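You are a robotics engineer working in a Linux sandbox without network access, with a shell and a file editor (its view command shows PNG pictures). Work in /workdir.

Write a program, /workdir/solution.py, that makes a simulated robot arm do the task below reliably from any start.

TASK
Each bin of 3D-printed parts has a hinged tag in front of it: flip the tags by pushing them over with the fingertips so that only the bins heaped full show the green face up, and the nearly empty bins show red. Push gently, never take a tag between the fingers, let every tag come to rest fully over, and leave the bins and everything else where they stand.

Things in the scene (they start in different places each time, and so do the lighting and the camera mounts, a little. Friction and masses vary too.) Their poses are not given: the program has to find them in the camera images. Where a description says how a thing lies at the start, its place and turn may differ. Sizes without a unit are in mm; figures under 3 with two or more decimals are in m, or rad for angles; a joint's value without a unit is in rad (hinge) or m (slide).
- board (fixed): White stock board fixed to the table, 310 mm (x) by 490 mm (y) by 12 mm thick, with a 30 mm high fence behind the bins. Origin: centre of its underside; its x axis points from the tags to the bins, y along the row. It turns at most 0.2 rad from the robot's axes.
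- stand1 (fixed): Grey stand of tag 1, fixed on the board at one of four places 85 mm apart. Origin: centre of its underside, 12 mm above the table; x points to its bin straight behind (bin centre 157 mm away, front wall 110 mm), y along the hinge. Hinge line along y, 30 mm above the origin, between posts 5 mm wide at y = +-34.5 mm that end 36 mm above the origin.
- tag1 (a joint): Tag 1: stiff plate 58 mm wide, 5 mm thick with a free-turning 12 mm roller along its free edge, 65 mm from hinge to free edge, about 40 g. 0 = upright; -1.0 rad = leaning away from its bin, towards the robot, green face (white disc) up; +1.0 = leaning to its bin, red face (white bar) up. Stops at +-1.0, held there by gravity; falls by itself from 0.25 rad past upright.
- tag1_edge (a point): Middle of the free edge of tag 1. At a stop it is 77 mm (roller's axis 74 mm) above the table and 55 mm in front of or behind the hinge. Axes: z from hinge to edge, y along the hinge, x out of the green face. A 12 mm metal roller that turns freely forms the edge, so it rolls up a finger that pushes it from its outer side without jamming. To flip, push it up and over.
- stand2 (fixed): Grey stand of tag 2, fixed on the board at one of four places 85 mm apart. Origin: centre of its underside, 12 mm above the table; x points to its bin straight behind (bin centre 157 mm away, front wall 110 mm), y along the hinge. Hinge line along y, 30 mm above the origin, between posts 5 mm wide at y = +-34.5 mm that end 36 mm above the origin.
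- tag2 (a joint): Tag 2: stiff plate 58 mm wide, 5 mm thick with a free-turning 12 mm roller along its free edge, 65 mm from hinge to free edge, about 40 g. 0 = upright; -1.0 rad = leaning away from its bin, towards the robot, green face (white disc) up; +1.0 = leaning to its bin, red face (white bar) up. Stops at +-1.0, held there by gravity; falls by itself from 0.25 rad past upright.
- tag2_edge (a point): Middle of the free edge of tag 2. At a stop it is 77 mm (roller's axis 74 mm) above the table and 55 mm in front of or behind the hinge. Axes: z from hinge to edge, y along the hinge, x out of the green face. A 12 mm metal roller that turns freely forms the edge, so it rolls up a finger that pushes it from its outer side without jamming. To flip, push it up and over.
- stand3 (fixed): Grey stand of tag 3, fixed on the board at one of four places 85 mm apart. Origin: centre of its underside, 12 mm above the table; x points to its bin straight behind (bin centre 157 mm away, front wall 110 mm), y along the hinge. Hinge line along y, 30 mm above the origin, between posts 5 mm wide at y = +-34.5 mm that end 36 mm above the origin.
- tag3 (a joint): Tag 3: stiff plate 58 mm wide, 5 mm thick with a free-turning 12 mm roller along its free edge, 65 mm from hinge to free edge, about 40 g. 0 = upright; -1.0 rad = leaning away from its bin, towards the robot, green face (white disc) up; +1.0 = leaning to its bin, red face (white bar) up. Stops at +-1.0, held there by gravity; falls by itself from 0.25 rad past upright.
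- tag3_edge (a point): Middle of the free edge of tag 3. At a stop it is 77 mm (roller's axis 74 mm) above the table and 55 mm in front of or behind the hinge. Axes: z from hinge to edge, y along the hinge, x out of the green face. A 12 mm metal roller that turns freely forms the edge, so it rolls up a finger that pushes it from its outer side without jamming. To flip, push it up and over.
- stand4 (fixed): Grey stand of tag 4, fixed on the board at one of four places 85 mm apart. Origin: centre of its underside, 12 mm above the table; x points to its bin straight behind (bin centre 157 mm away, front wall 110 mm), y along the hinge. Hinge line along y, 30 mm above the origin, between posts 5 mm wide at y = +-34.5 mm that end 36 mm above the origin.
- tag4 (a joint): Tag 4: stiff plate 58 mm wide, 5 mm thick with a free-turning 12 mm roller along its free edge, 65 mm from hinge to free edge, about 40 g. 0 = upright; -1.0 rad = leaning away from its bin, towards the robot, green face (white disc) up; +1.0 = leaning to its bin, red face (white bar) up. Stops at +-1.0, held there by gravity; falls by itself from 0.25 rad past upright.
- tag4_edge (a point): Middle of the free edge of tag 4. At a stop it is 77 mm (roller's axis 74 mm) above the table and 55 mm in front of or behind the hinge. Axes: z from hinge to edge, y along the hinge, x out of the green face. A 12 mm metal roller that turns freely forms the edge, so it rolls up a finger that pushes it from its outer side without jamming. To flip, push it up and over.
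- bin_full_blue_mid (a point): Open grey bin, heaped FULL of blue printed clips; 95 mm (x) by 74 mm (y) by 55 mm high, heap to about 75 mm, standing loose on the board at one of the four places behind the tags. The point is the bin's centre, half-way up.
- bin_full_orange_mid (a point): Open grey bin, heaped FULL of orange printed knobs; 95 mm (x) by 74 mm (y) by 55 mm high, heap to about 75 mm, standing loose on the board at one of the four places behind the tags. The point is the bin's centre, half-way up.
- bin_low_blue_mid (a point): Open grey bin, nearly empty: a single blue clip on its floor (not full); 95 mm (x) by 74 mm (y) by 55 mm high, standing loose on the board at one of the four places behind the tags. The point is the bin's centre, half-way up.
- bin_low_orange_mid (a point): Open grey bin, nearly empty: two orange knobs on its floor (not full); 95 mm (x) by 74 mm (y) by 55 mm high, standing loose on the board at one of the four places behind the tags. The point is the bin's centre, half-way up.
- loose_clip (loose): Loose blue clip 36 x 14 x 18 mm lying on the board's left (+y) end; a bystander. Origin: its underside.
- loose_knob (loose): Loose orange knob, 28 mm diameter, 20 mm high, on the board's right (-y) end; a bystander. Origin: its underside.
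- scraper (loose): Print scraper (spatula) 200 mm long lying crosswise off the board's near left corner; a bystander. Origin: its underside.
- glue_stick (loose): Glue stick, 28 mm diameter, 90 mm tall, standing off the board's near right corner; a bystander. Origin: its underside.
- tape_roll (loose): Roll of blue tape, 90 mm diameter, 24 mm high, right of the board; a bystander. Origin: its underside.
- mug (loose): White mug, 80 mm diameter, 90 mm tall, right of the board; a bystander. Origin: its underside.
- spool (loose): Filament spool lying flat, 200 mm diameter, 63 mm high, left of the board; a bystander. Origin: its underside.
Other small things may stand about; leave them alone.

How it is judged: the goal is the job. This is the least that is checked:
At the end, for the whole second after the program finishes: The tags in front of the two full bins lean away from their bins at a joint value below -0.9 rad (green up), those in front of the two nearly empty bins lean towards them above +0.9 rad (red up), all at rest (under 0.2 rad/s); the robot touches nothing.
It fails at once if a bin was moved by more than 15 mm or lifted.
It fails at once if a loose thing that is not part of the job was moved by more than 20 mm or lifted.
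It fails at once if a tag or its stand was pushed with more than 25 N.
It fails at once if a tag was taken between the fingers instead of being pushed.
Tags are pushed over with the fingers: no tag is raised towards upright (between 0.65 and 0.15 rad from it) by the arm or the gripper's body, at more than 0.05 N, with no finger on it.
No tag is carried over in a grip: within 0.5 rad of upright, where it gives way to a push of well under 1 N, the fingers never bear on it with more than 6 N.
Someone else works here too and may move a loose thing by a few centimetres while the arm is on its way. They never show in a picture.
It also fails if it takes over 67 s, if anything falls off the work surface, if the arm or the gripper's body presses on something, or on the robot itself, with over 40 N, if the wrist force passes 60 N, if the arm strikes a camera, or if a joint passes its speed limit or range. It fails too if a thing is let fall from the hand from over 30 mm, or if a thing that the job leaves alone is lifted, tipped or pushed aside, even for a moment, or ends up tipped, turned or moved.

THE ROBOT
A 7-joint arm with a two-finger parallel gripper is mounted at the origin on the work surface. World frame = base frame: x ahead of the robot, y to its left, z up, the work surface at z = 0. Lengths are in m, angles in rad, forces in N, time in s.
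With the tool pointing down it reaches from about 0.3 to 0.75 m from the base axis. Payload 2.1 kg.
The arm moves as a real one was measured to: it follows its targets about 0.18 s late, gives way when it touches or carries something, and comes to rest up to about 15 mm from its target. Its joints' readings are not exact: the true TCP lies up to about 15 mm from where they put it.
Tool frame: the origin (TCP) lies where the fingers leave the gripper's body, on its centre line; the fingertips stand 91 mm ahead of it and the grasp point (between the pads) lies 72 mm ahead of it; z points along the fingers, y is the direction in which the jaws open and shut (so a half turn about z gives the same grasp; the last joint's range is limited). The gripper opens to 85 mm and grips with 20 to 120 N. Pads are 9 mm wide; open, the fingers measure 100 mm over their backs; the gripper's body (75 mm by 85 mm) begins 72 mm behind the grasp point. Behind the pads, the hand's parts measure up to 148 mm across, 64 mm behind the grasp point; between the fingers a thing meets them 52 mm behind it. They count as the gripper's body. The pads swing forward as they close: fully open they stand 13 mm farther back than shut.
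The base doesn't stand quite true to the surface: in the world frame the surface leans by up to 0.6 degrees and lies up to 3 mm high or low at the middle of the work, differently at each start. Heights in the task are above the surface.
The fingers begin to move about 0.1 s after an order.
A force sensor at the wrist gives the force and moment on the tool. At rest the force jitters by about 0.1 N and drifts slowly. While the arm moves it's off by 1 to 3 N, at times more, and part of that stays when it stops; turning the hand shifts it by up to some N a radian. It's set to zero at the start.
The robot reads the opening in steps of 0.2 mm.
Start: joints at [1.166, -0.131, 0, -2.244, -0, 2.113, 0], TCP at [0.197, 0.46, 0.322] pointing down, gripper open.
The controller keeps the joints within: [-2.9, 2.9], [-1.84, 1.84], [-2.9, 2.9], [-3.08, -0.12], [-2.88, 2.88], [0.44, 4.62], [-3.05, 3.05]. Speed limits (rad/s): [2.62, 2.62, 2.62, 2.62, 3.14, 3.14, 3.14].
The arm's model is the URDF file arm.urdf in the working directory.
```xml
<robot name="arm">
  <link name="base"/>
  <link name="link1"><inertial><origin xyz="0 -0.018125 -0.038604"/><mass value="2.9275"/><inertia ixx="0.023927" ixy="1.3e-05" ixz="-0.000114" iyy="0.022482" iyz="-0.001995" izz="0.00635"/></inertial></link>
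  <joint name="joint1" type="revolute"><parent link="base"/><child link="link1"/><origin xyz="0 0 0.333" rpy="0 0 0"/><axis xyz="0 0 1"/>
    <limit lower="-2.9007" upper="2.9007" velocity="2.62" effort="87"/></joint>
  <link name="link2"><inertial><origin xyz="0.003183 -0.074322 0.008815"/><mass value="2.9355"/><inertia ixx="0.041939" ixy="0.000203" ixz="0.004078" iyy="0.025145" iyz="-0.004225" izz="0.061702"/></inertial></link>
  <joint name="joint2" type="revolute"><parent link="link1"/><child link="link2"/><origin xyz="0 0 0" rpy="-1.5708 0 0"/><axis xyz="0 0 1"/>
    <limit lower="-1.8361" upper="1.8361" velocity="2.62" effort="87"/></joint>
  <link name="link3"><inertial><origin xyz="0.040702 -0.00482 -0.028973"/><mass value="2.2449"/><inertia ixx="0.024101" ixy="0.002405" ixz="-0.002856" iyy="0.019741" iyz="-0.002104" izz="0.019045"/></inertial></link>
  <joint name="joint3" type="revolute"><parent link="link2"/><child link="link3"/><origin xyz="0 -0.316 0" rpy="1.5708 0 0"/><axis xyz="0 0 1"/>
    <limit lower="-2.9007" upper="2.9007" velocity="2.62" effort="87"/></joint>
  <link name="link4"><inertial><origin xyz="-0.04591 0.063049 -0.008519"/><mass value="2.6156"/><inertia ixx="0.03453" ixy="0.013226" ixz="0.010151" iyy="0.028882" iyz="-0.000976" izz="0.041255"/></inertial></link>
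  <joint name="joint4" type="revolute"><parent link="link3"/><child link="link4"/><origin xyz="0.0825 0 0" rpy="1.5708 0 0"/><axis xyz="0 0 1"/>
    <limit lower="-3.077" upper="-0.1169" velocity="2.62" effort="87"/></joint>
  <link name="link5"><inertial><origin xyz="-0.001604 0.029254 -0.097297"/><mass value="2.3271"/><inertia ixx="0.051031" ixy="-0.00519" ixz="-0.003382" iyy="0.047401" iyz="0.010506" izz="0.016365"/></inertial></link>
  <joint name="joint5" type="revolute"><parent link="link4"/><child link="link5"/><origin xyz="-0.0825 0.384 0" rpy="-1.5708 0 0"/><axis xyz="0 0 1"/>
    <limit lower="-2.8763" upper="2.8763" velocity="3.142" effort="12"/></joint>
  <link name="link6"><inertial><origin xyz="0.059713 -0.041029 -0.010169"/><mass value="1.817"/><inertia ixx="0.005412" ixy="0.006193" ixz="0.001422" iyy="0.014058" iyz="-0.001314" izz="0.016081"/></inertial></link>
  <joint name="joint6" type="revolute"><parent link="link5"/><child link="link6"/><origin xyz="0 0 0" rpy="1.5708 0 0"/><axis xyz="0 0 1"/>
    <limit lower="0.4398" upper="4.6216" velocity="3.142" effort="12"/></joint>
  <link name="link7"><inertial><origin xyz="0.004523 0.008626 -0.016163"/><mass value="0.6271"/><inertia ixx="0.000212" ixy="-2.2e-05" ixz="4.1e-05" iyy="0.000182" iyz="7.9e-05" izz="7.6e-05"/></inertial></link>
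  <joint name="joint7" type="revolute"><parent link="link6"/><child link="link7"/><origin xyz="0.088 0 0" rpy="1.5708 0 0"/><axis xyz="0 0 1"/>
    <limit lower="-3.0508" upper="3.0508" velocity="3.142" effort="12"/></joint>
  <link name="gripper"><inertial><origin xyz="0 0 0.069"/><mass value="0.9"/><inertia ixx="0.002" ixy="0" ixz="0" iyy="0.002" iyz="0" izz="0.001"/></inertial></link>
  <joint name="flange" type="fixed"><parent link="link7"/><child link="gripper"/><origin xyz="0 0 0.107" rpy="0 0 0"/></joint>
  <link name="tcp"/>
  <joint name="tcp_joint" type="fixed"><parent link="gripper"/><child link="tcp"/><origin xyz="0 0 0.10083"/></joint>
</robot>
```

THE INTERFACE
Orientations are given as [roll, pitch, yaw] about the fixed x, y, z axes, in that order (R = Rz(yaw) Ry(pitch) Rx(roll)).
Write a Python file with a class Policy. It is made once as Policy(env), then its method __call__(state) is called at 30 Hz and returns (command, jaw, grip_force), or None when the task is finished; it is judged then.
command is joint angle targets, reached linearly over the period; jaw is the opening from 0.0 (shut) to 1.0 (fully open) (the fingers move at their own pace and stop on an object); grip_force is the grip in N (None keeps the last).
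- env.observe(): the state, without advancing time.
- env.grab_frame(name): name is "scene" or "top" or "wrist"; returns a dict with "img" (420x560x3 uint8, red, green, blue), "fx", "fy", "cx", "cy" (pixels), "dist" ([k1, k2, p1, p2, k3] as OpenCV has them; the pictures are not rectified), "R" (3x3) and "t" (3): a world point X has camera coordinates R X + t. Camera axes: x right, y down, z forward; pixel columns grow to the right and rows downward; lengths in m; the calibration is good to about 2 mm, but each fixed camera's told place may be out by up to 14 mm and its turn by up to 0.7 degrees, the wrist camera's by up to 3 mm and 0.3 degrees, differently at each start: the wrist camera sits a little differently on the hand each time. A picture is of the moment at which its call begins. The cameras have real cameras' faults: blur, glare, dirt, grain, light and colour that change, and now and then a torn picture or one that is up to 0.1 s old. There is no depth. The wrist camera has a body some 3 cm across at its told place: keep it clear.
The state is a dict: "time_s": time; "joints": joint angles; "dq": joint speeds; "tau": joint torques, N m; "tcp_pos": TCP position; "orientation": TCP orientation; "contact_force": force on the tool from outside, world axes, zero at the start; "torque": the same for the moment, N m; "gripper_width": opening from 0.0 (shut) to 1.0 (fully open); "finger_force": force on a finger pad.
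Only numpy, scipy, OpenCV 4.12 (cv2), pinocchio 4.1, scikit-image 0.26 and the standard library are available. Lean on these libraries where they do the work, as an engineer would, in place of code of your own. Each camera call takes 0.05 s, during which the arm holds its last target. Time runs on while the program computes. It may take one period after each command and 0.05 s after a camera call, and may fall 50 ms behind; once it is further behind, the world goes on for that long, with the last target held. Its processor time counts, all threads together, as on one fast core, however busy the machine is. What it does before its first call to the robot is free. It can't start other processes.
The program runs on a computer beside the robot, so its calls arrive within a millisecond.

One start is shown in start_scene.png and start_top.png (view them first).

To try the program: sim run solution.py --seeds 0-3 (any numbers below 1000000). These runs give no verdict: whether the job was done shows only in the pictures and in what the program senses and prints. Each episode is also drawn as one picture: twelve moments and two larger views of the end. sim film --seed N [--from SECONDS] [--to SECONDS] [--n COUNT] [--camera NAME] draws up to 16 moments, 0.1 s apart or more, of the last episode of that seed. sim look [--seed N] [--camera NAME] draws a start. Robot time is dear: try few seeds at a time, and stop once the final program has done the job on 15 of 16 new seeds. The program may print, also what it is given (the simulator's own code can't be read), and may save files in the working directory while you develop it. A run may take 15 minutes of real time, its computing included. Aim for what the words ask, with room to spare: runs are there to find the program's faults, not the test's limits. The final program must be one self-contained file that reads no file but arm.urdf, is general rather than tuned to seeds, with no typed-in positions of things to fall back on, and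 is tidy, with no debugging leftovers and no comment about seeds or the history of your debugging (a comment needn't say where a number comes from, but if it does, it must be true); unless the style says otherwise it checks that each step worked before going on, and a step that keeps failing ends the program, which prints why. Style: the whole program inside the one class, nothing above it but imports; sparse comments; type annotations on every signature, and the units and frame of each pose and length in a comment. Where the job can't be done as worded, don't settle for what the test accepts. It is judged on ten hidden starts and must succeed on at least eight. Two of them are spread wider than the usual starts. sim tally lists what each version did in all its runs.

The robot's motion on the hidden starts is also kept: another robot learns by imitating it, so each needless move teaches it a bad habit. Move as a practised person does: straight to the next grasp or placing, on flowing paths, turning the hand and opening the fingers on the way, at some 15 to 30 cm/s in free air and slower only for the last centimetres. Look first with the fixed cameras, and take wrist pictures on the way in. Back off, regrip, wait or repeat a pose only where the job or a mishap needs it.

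View /workdir/start_scene.png

View /workdir/start_top.png

```bash
cd /workdir; ls -la; sim --help; sim run --help; sim look --help; sim film --help; nproc; python -V
```

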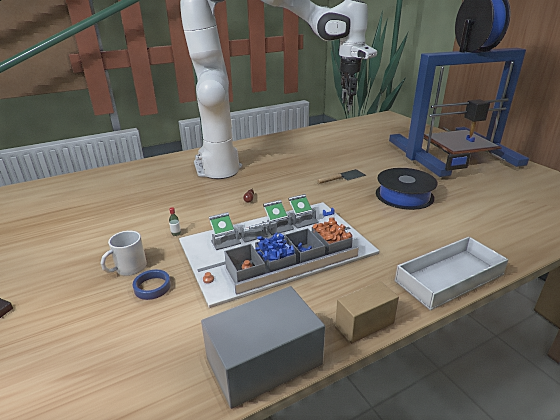

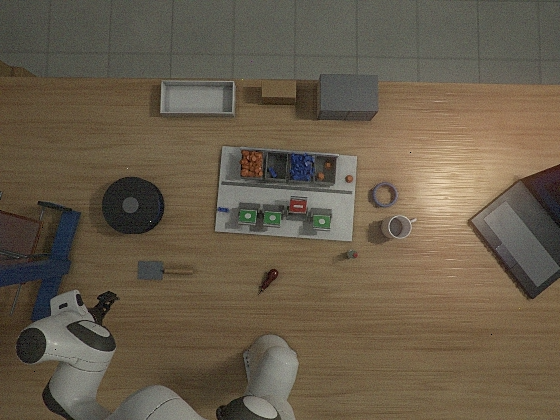

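```text
total 804
drwxr-xr-x  3 agent agent   4096 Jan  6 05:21 .
drwxr-xr-x 23 root  root    4096 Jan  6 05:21 ..
-rw-r--r--  1 agent agent   3549 Jan  1  1970 arm.urdf
drwxr-xr-x  2 agent agent   4096 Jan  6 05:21 pics
-rw-r--r--  1 agent agent 365658 Jan  1  1970 start_scene.png
-rw-r--r--  1 agent agent 438208 Jan  1  1970 start_top.png
usage: sim [-h] {run,look,film,tally} ...

positional arguments:
  {run,look,film,tally}

options:
  -h, --help            show this help message and exit
usage: sim run [-h] [--seeds SEEDS] [--film] program

positional arguments:
  program

options:
  -h, --help     show this help message and exit
  --seeds SEEDS
  --film
usage: sim look [-h] [--seed SEED] [--camera CAMERA]

options:
  -h, --help       show this help message and exit
  --seed SEED
  --camera CAMERA
usage: sim film [-h] [--seed SEED] [--from START] [--to STOP] [--n N]
                [--camera CAMERA]

options:
  -h, --help       show this help message and exit
  --seed SEED
  --from START
  --to STOP
  --n N
  --camera CAMERA
4
Python 3.13.15
```

```bash
cd /workdir; mkdir -p data; cat > probe.py <<'E'
import numpy as np, pickle, time, os
class Policy:
    def __init__(s, env):
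        s.env=env
        d={n:env.grab_frame(n) for n in ("scene","top","wrist")}
        d['state']=env.observe()
        k=len(os.listdir('/workdir/data'))
        pickle.dump(d,open(f'/workdir/data/p{k}.pkl','wb'))
        for n in ("scene","top","wrist"):
            print(n,{a:(np.round(b,4).tolist()) for a,b in d[n].items() if a!='img'}, -d[n]['R'].T@d[n]['t'])
        print(d['state'])
    def __call__(s,st): return None
E
sim run probe.py --seeds 0-1; ls data pics; sim look --seed 2 --camera top; sim look --seed 3; sim tally
```

```text
seed 0: ran (1.45 s)
  peaks (forces smoothed over 0.04 s; joint_speed as a share of its limit): {'wrist_N': 0.05, 'joint_speed': 0.0}
  printed:
    scene {'fx': 401.7417, 'fy': 401.7417, 'cx': 279.5, 'cy': 209.5, 'dist': [-0.0, 0.0, 0.0, 0.0, 0.0], 'R': [[0.4671, 0.8841, 0.0116], [0.4642, -0.234, -0.8542], [-0.7526, 0.4044, -0.5198]], 't': [-0.2221, -0.1698, 1.6282]} [ 1.40781481 -0.50174205  0.70380245]
    top {'fx': 378.0992, 'fy': 377.6208, 'cx': 283.5717, 'cy': 209.7508, 'dist': [-0.0562, 0.0644, 0.0006, 0.0008, -0.0208], 'R': [[-0.013, -0.9999, -0.0044], [-0.9977, 0.0133, -0.0661], [0.0661, 0.0035, -0.9978]], 't': [-0.0275, 0.5314, 1.3175]} [ 0.44265244 -0.03919188  1.34962461]
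    wrist {'fx': 379.89, 'fy': 380.9983, 'cx': 279.5, 'cy': 209.5, 'dist': [-0.0809, 0.06, 0.0, 0.0, 0.0], 'R': [[-0.9192, 0.3938, 0.0012], [0.3777, 0.8807, 0.2858], [0.1115, 0.2631, -0.9583]], 't': [0.0218, -0.517, 0.2667]} [0.1856155  0.37658084 0.40328531]
    {'time_s': 0.15, 'joints': array([ 1.16600357e+00, -1.31967246e-01, -5.50365211e-07, -2.24301238e+00,
           -3.24496333e-06,  2.11256242e+00,  8.62928620e-07]), 'dq': array([-1.15400697e-03,  9.18503509e-05, -5.08624215e-04,  5.80093321e-05,
            1.09675605e-04, -9.71907042e-04, -9.81893497e-04]), 'tau': array([ -0.0576794 , -26.3525323 ,  -0.19461156,  22.88440667,
             0.70853861,   2.29506044,   0.13103303]), 'tcp_pos': array([0.19701797, 0.45983257, 0.3226561 ]), 'orientation': array([ 3.14158994e+00, -1.51728464e-03,  1.16600384e+00]), 'contact_force': array([ 0.01934095,  0.05416079, -0.05021534]), 'torque': array([ 0.01252702,  0.00540166, -0.00153916]), 'finger_force': 0.0, 'gripper_width': 1.0001405152224825}
seed 1: ran (1.45 s)
  peaks (forces smoothed over 0.04 s; joint_speed as a share of its limit): {'wrist_N': 0.05, 'joint_speed': 0.0}
  printed:
    scene {'fx': 401.7417, 'fy': 401.7417, 'cx': 279.5, 'cy': 209.5, 'dist': [-0.0, 0.0, 0.0, 0.0, 0.0], 'R': [[0.4824, 0.8759, 0.0075], [0.4369, -0.2332, -0.8688], [-0.7592, 0.4224, -0.4951]], 't': [-0.2372, -0.1753, 1.6179]} [ 1.41935473 -0.51653652  0.6505734 ]
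    top {'fx': 378.0992, 'fy': 377.6208, 'cx': 283.5717, 'cy': 209.7508, 'dist': [-0.0562, 0.0644, 0.0006, 0.0008, -0.0208], 'R': [[-0.0199, -0.9998, -0.0072], [-0.9975, 0.0204, -0.0674], [0.0676, 0.0059, -0.9977]], 't': [0.001, 0.5175, 1.3305]} [ 0.42630028 -0.01734077  1.36236847]
    wrist {'fx': 379.89, 'fy': 380.9983, 'cx': 279.5, 'cy': 209.5, 'dist': [-0.0809, 0.06, 0.0, 0.0, 0.0], 'R': [[-0.9192, 0.3938, 0.0012], [0.3777, 0.8807, 0.2858], [0.1115, 0.2631, -0.9583]], 't': [0.0218, -0.517, 0.2667]} [0.18561617 0.3765819  0.40328471]
    {'time_s': 0.15, 'joints': array([ 1.16599771e+00, -1.31967651e-01,  7.33086517e-07, -2.24301298e+00,
           -1.34180133e-06,  2.11256674e+00,  2.85864920e-07]), 'dq': array([ 0.00038493, -0.00235301, -0.0004628 , -0.00010807,  0.00108427,
            0.00036862,  0.00051741]), 'tau': array([ -0.19074457, -26.12316366,  -0.39283811,  22.95039854,
             0.66603347,   2.3780121 ,   0.14766019]), 'tcp_pos': array([0.19702012, 0.45983241, 0.32265641]), 'orientation': array([ 3.14159141e+00, -1.52141316e-03,  1.16599884e+00]), 'contact_force': array([0.00155251, 0.04344525, 0.02203761]), 'torque': array([-0.00667657, -0.00020705, -0.0082765 ]), 'finger_force': 0.0, 'gripper_width': 1.0001405152224825}
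2 run
data:
p0.pkl
p1.pkl

pics:
picture: /workdir/pics/look_1.png
picture: /workdir/pics/look_2.png
version 1, probe.py: 2 runs, on seeds 0-1; peak wrist force 0 N, highest fall 0 mm, largest shift of a thing to be left alone 0 mm
The program as it stands hasn't run.
```

```bash
cd /workdir; cat > v.py <<'E'
import pickle,cv2,numpy as np
rows=[]
for k in (0,1):
    d=pickle.load(open(f'data/p{k}.pkl','rb'))
    a=cv2.resize(d['top']['img'][120:270,190:390],None,fx=4,fy=4,interpolation=cv2.INTER_CUBIC)
    b=cv2.resize(d['wrist']['img'],(800,600))
    rows.append(np.hstack([a,b]))
cv2.imwrite('v.png',np.vstack(rows)[...,::-1])
E
python v.py; python -c "
import cv2
print(cv2.imread('pics/look_1.png').shape)"
```

View /workdir/v.png

View /workdir/pics/look_1.png

View /workdir/pics/look_2.png

```text
(420, 560, 3)
```

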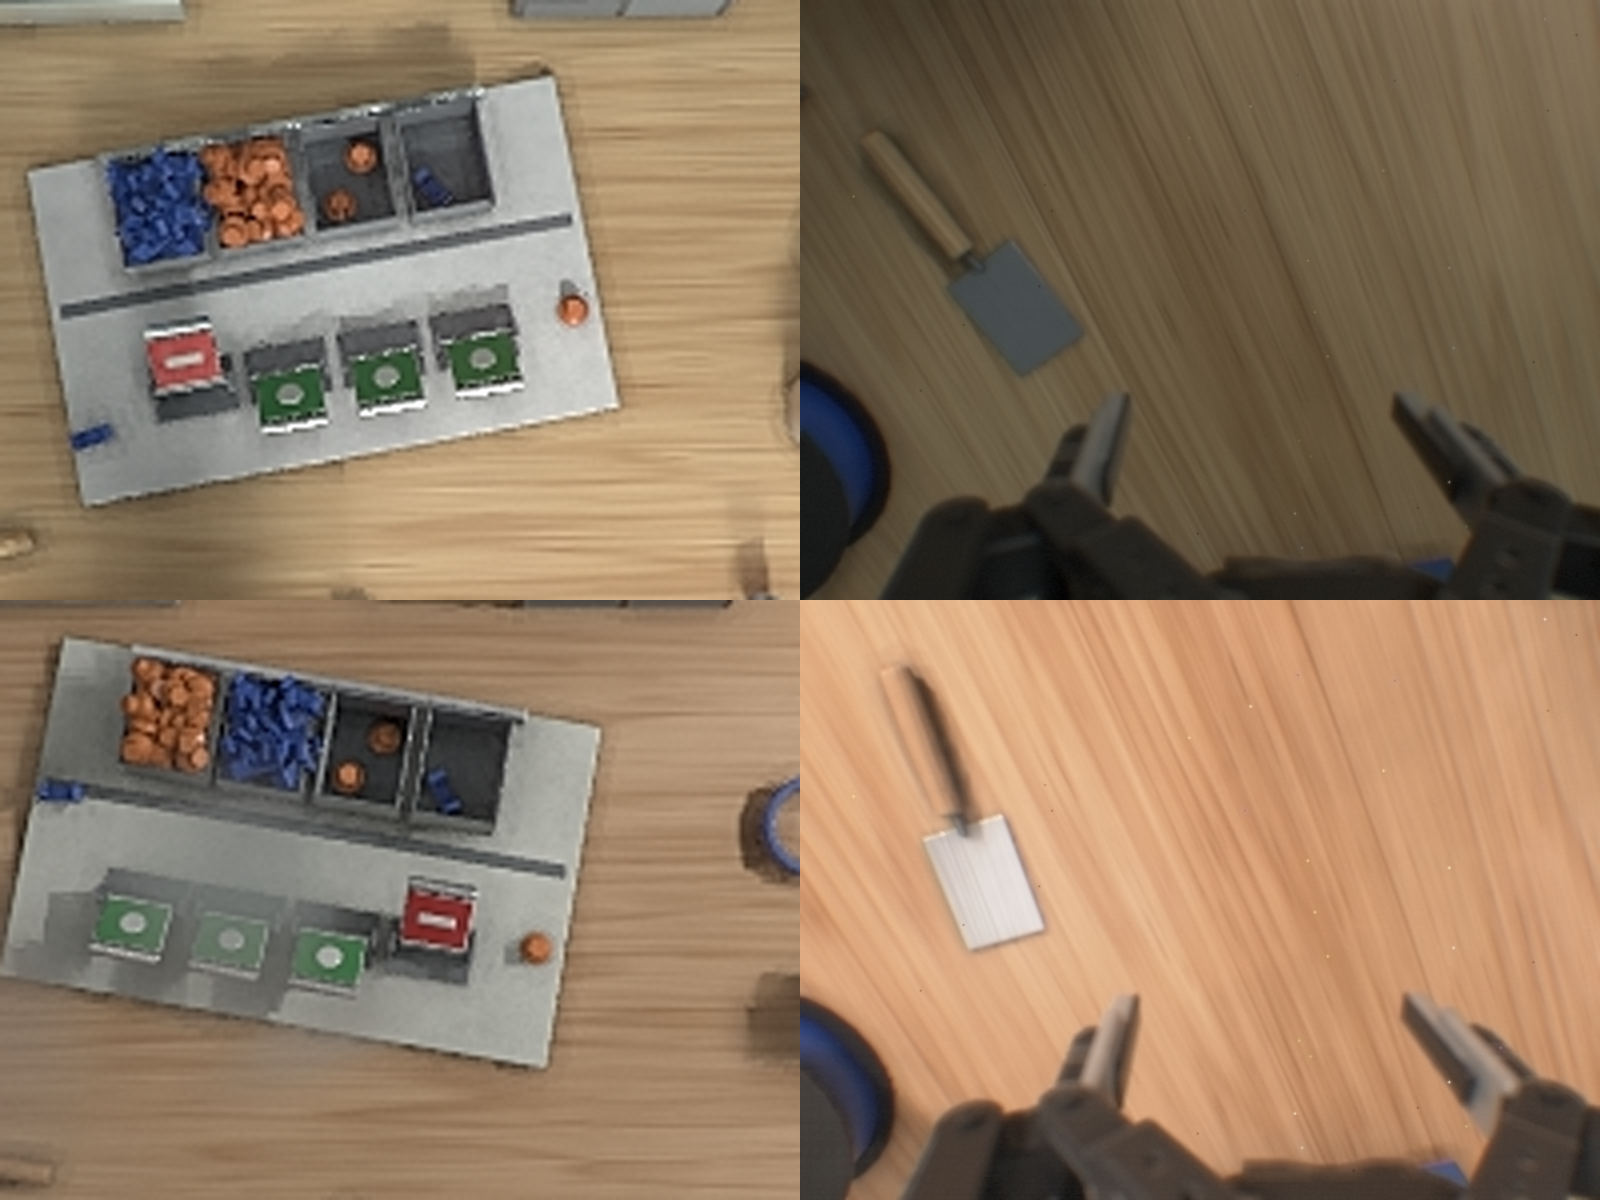

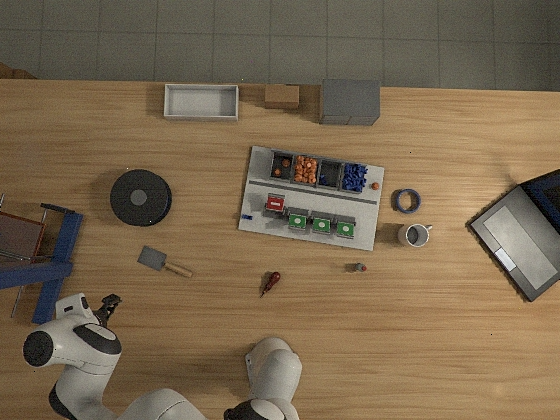

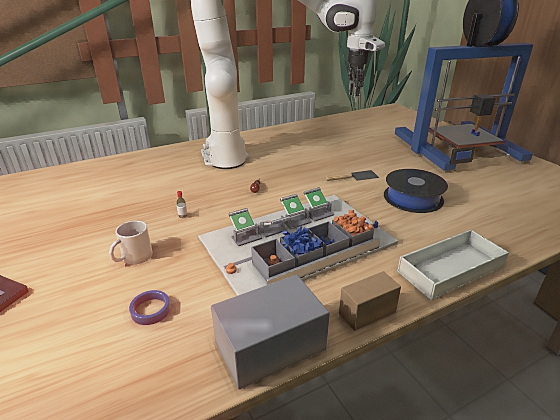

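```bash
cd /workdir; mkdir -p looks; time (for s in $(seq 2 31); do p=$(sim look --seed $s --camera top | awk '{print $2}'); cp $p looks/top_$s.png; done); cat > v.py <<'E'
import cv2,numpy as np
ims=[cv2.resize(cv2.imread(f'looks/top_{s}.png')[120:280,185:395],None,fx=1.6,fy=1.6,interpolation=cv2.INTER_CUBIC) for s in range(2,32)]
for i,im in enumerate(ims): cv2.putText(im,str(i+2),(3,15),0,0.5,(0,255,255),1)
cv2.imwrite('v.png',np.vstack([np.hstack(ims[i:i+5]) for i in range(0,30,5)]))
E
python v.py; sim tally
```

View /workdir/v.png

```text
version 1, probe.py: 2 runs, on seeds 0-1; peak wrist force 0 N, highest fall 0 mm, largest shift of a thing to be left alone 0 mm
The program as it stands hasn't run.

real	0m59.263s
user	0m0.784s
sys	0m0.235s
```

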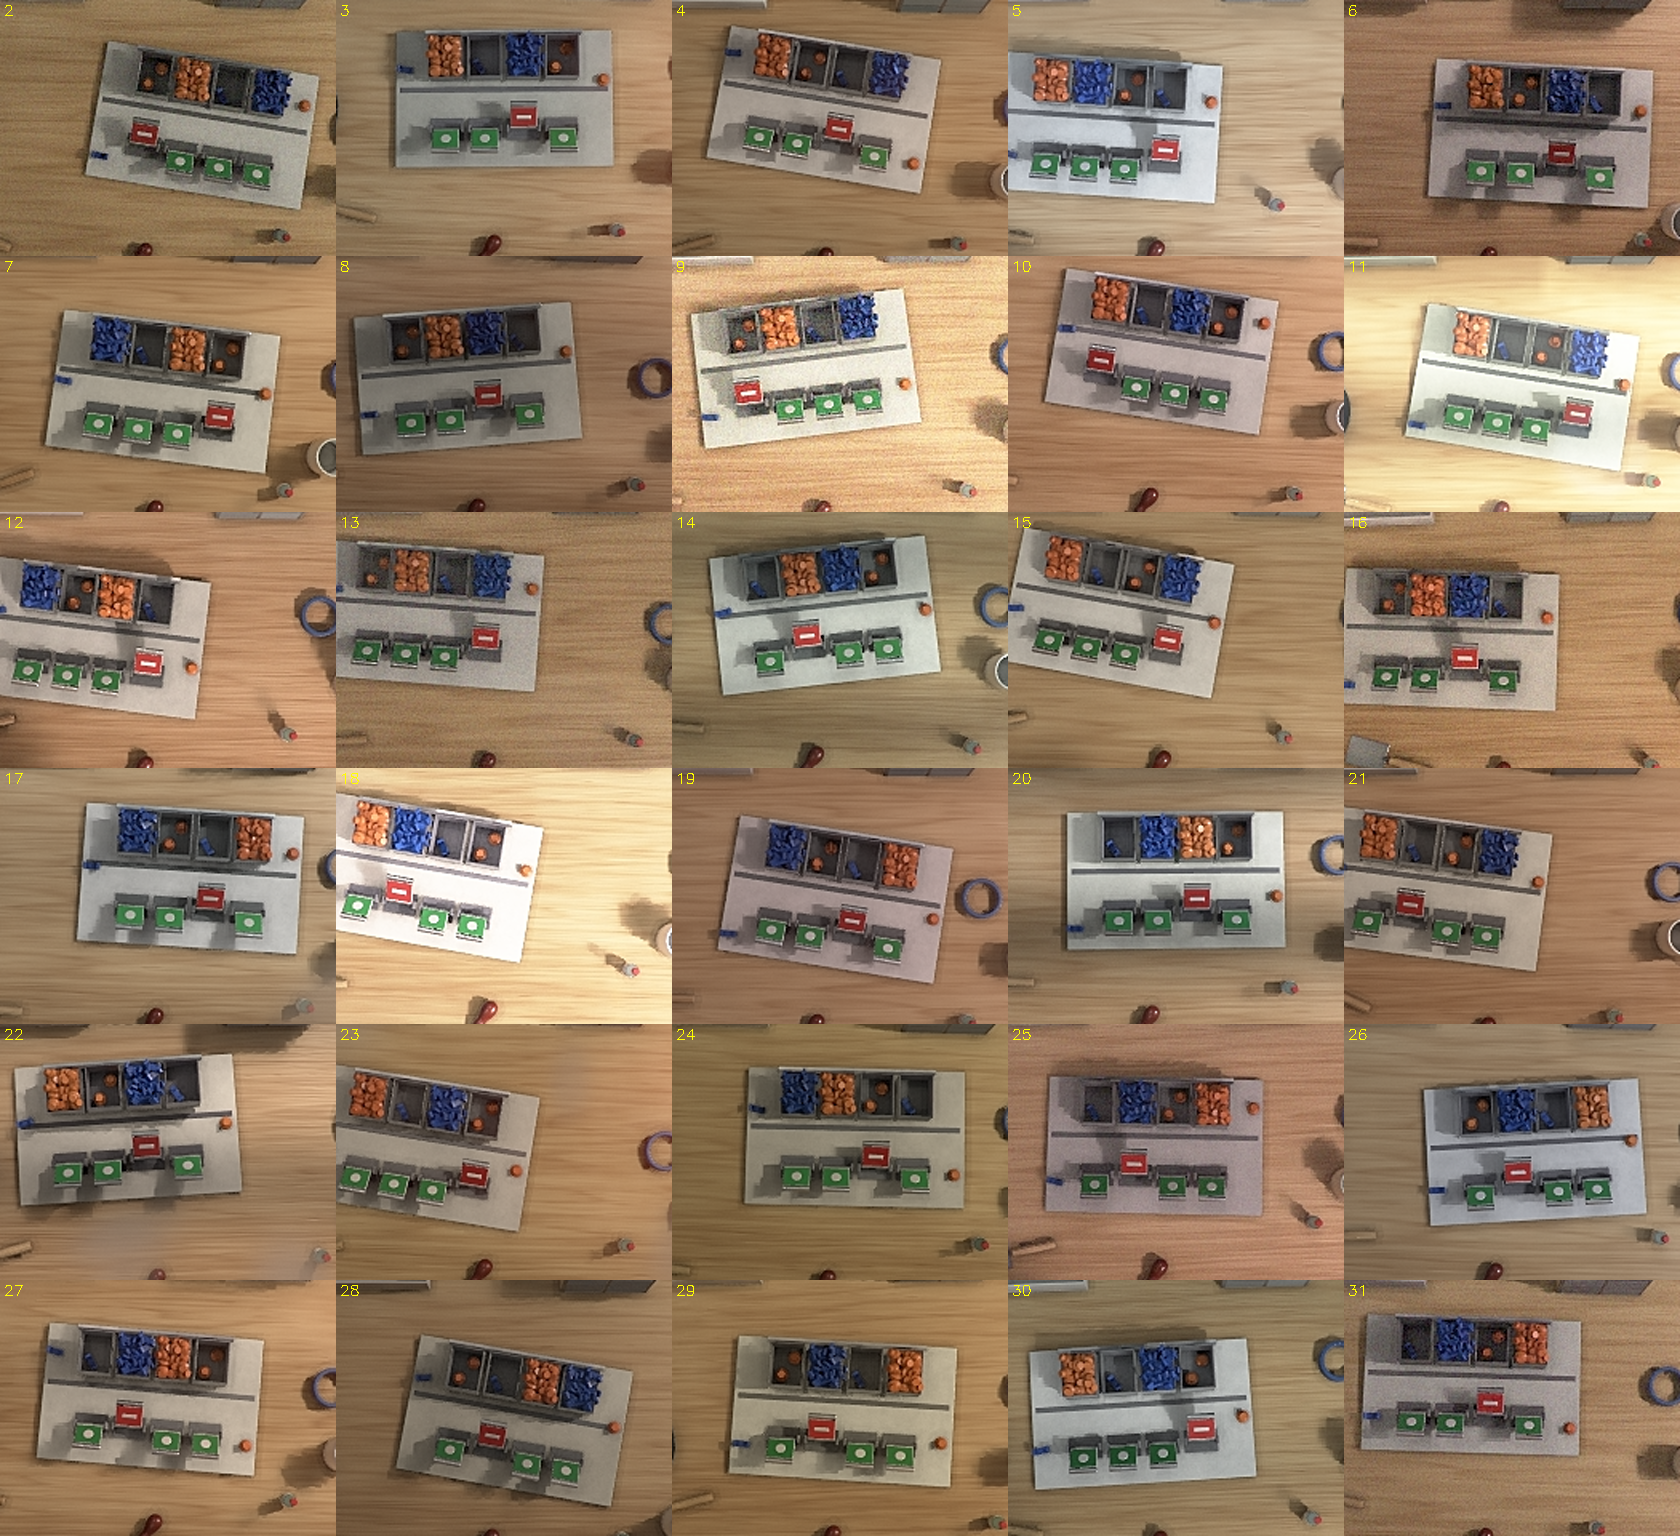

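```bash
cd /workdir; cat > coarse.py <<'E'
import numpy as np, cv2
SL=np.array([1.5,.5,-.5,-1.5])*0.085
def project(f,P):
    c=P@f['R'].T+f['t']; x=c[...,0]/c[...,2]; y=c[...,1]/c[...,2]
    k1,k2,p1,p2,k3=f['dist']; r=x*x+y*y; g=1+r*(k1+r*(k2+r*k3))
    return np.stack([f['fx']*(x*g+2*p1*x*y+p2*(r+2*x*x))+f['cx'],f['fy']*(y*g+p1*(r+2*y*y)+2*p2*x*y)+f['cy']],-1).astype(np.float32)
def Rz(a): return np.array([[np.cos(a),-np.sin(a),0],[np.sin(a),np.cos(a),0],[0,0,1]])
def coarse(f):
    lab=cv2.cvtColor(f['img'].astype(np.float32)/255,cv2.COLOR_RGB2Lab)
    s=0.085/20
    X,Y=np.meshgrid(np.arange(0.2,0.85,s),np.arange(-.55,.55,s),indexing='ij')
    G=np.stack([X,Y,np.full_like(X,0.06)],-1)
    best=(-1e9,)
    for yaw in np.arange(-.3,.301,.025):
        W=G@Rz(yaw).T
        a=cv2.remap(lab[...,1],project(f,W),None,cv2.INTER_LINEAR,borderMode=cv2.BORDER_REPLICATE)
        r=cv2.blur(a,(13,9))-cv2.blur(a,(21,21))
        r=np.tanh(r/15)
        g=-np.roll(r,6,0); rd=np.roll(r,-6,0)
        m=np.maximum(g,rd)
        tot=sum(np.roll(m,k,1) for k in (-30,-10,10,30))
        i,j=np.unravel_index(tot.argmax(),tot.shape)
        if tot[i,j]>best[0]: best=(tot[i,j],W[i,j]*[1,1,0],yaw,[1 if rd[i,j+k]>g[i,j+k] else -1 for k in (30,10,-10,-30)],[m[i,j+k] for k in (30,10,-10,-30)])
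    _,o,yaw,sides,m=best
    X,Y=np.meshgrid(np.linspace(-.035,.035,24),np.linspace(-.026,.026,18))
    fill=[]
    for y in SL:
        P=np.stack([X+.157,Y+y,np.full_like(X,.06)],-1)@Rz(yaw).T+o
        fill.append(cv2.remap(lab,project(f,P),None,cv2.INTER_LINEAR)[...,1:].reshape(-1,2))
    fill=np.array(fill)
    X,Y=np.meshgrid(np.linspace(.06,.1,6),np.linspace(-.16,.16,30))
    P=np.stack([X,Y,np.full_like(X,.012)],-1)@Rz(yaw).T+o
    grey=np.median(cv2.remap(lab,project(f,P),None,cv2.INTER_LINEAR)[...,1:].reshape(-1,2),0)
    fill=np.median(np.linalg.norm(fill-grey,axis=2),1)
    return best[0],o,yaw,sides,m,fill
if __name__=='__main__':
    import pickle,time
    f0=pickle.load(open('data/p0.pkl','rb'))['top']
    for s in range(32):
        f=pickle.load(open(f'data/p{s}.pkl','rb'))['top'] if s<2 else dict(f0,img=cv2.imread(f'looks/top_{s}.png')[...,::-1].copy())
        t=time.process_time();r=coarse(f);t=time.process_time()-t
        print(s,'%.2f'%r[0],r[1].round(3),'%.3f'%r[2],r[3],np.round(r[4],2),r[5].round(0),'%.2f'%t)
E
python coarse.py
```

```text
Traceback (most recent call last):
  File "/workdir/coarse.py", line 41, in <module>
    t=time.process_time();r=coarse(f);t=time.process_time()-t
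                            ~~~~~~^^^
  File "/workdir/coarse.py", line 23, in coarse
    if tot[i,j]>best[0]: best=(tot[i,j],W[i,j]*[1,1,0],yaw,[1 if rd[i,j+k]>g[i,j+k] else -1 for k in (30,10,-10,-30)],[m[i,j+k] for k in (30,10,-10,-30)])
                                                                 ~~^^^^^^^
IndexError: index 260 is out of bounds for axis 1 with size 259
```

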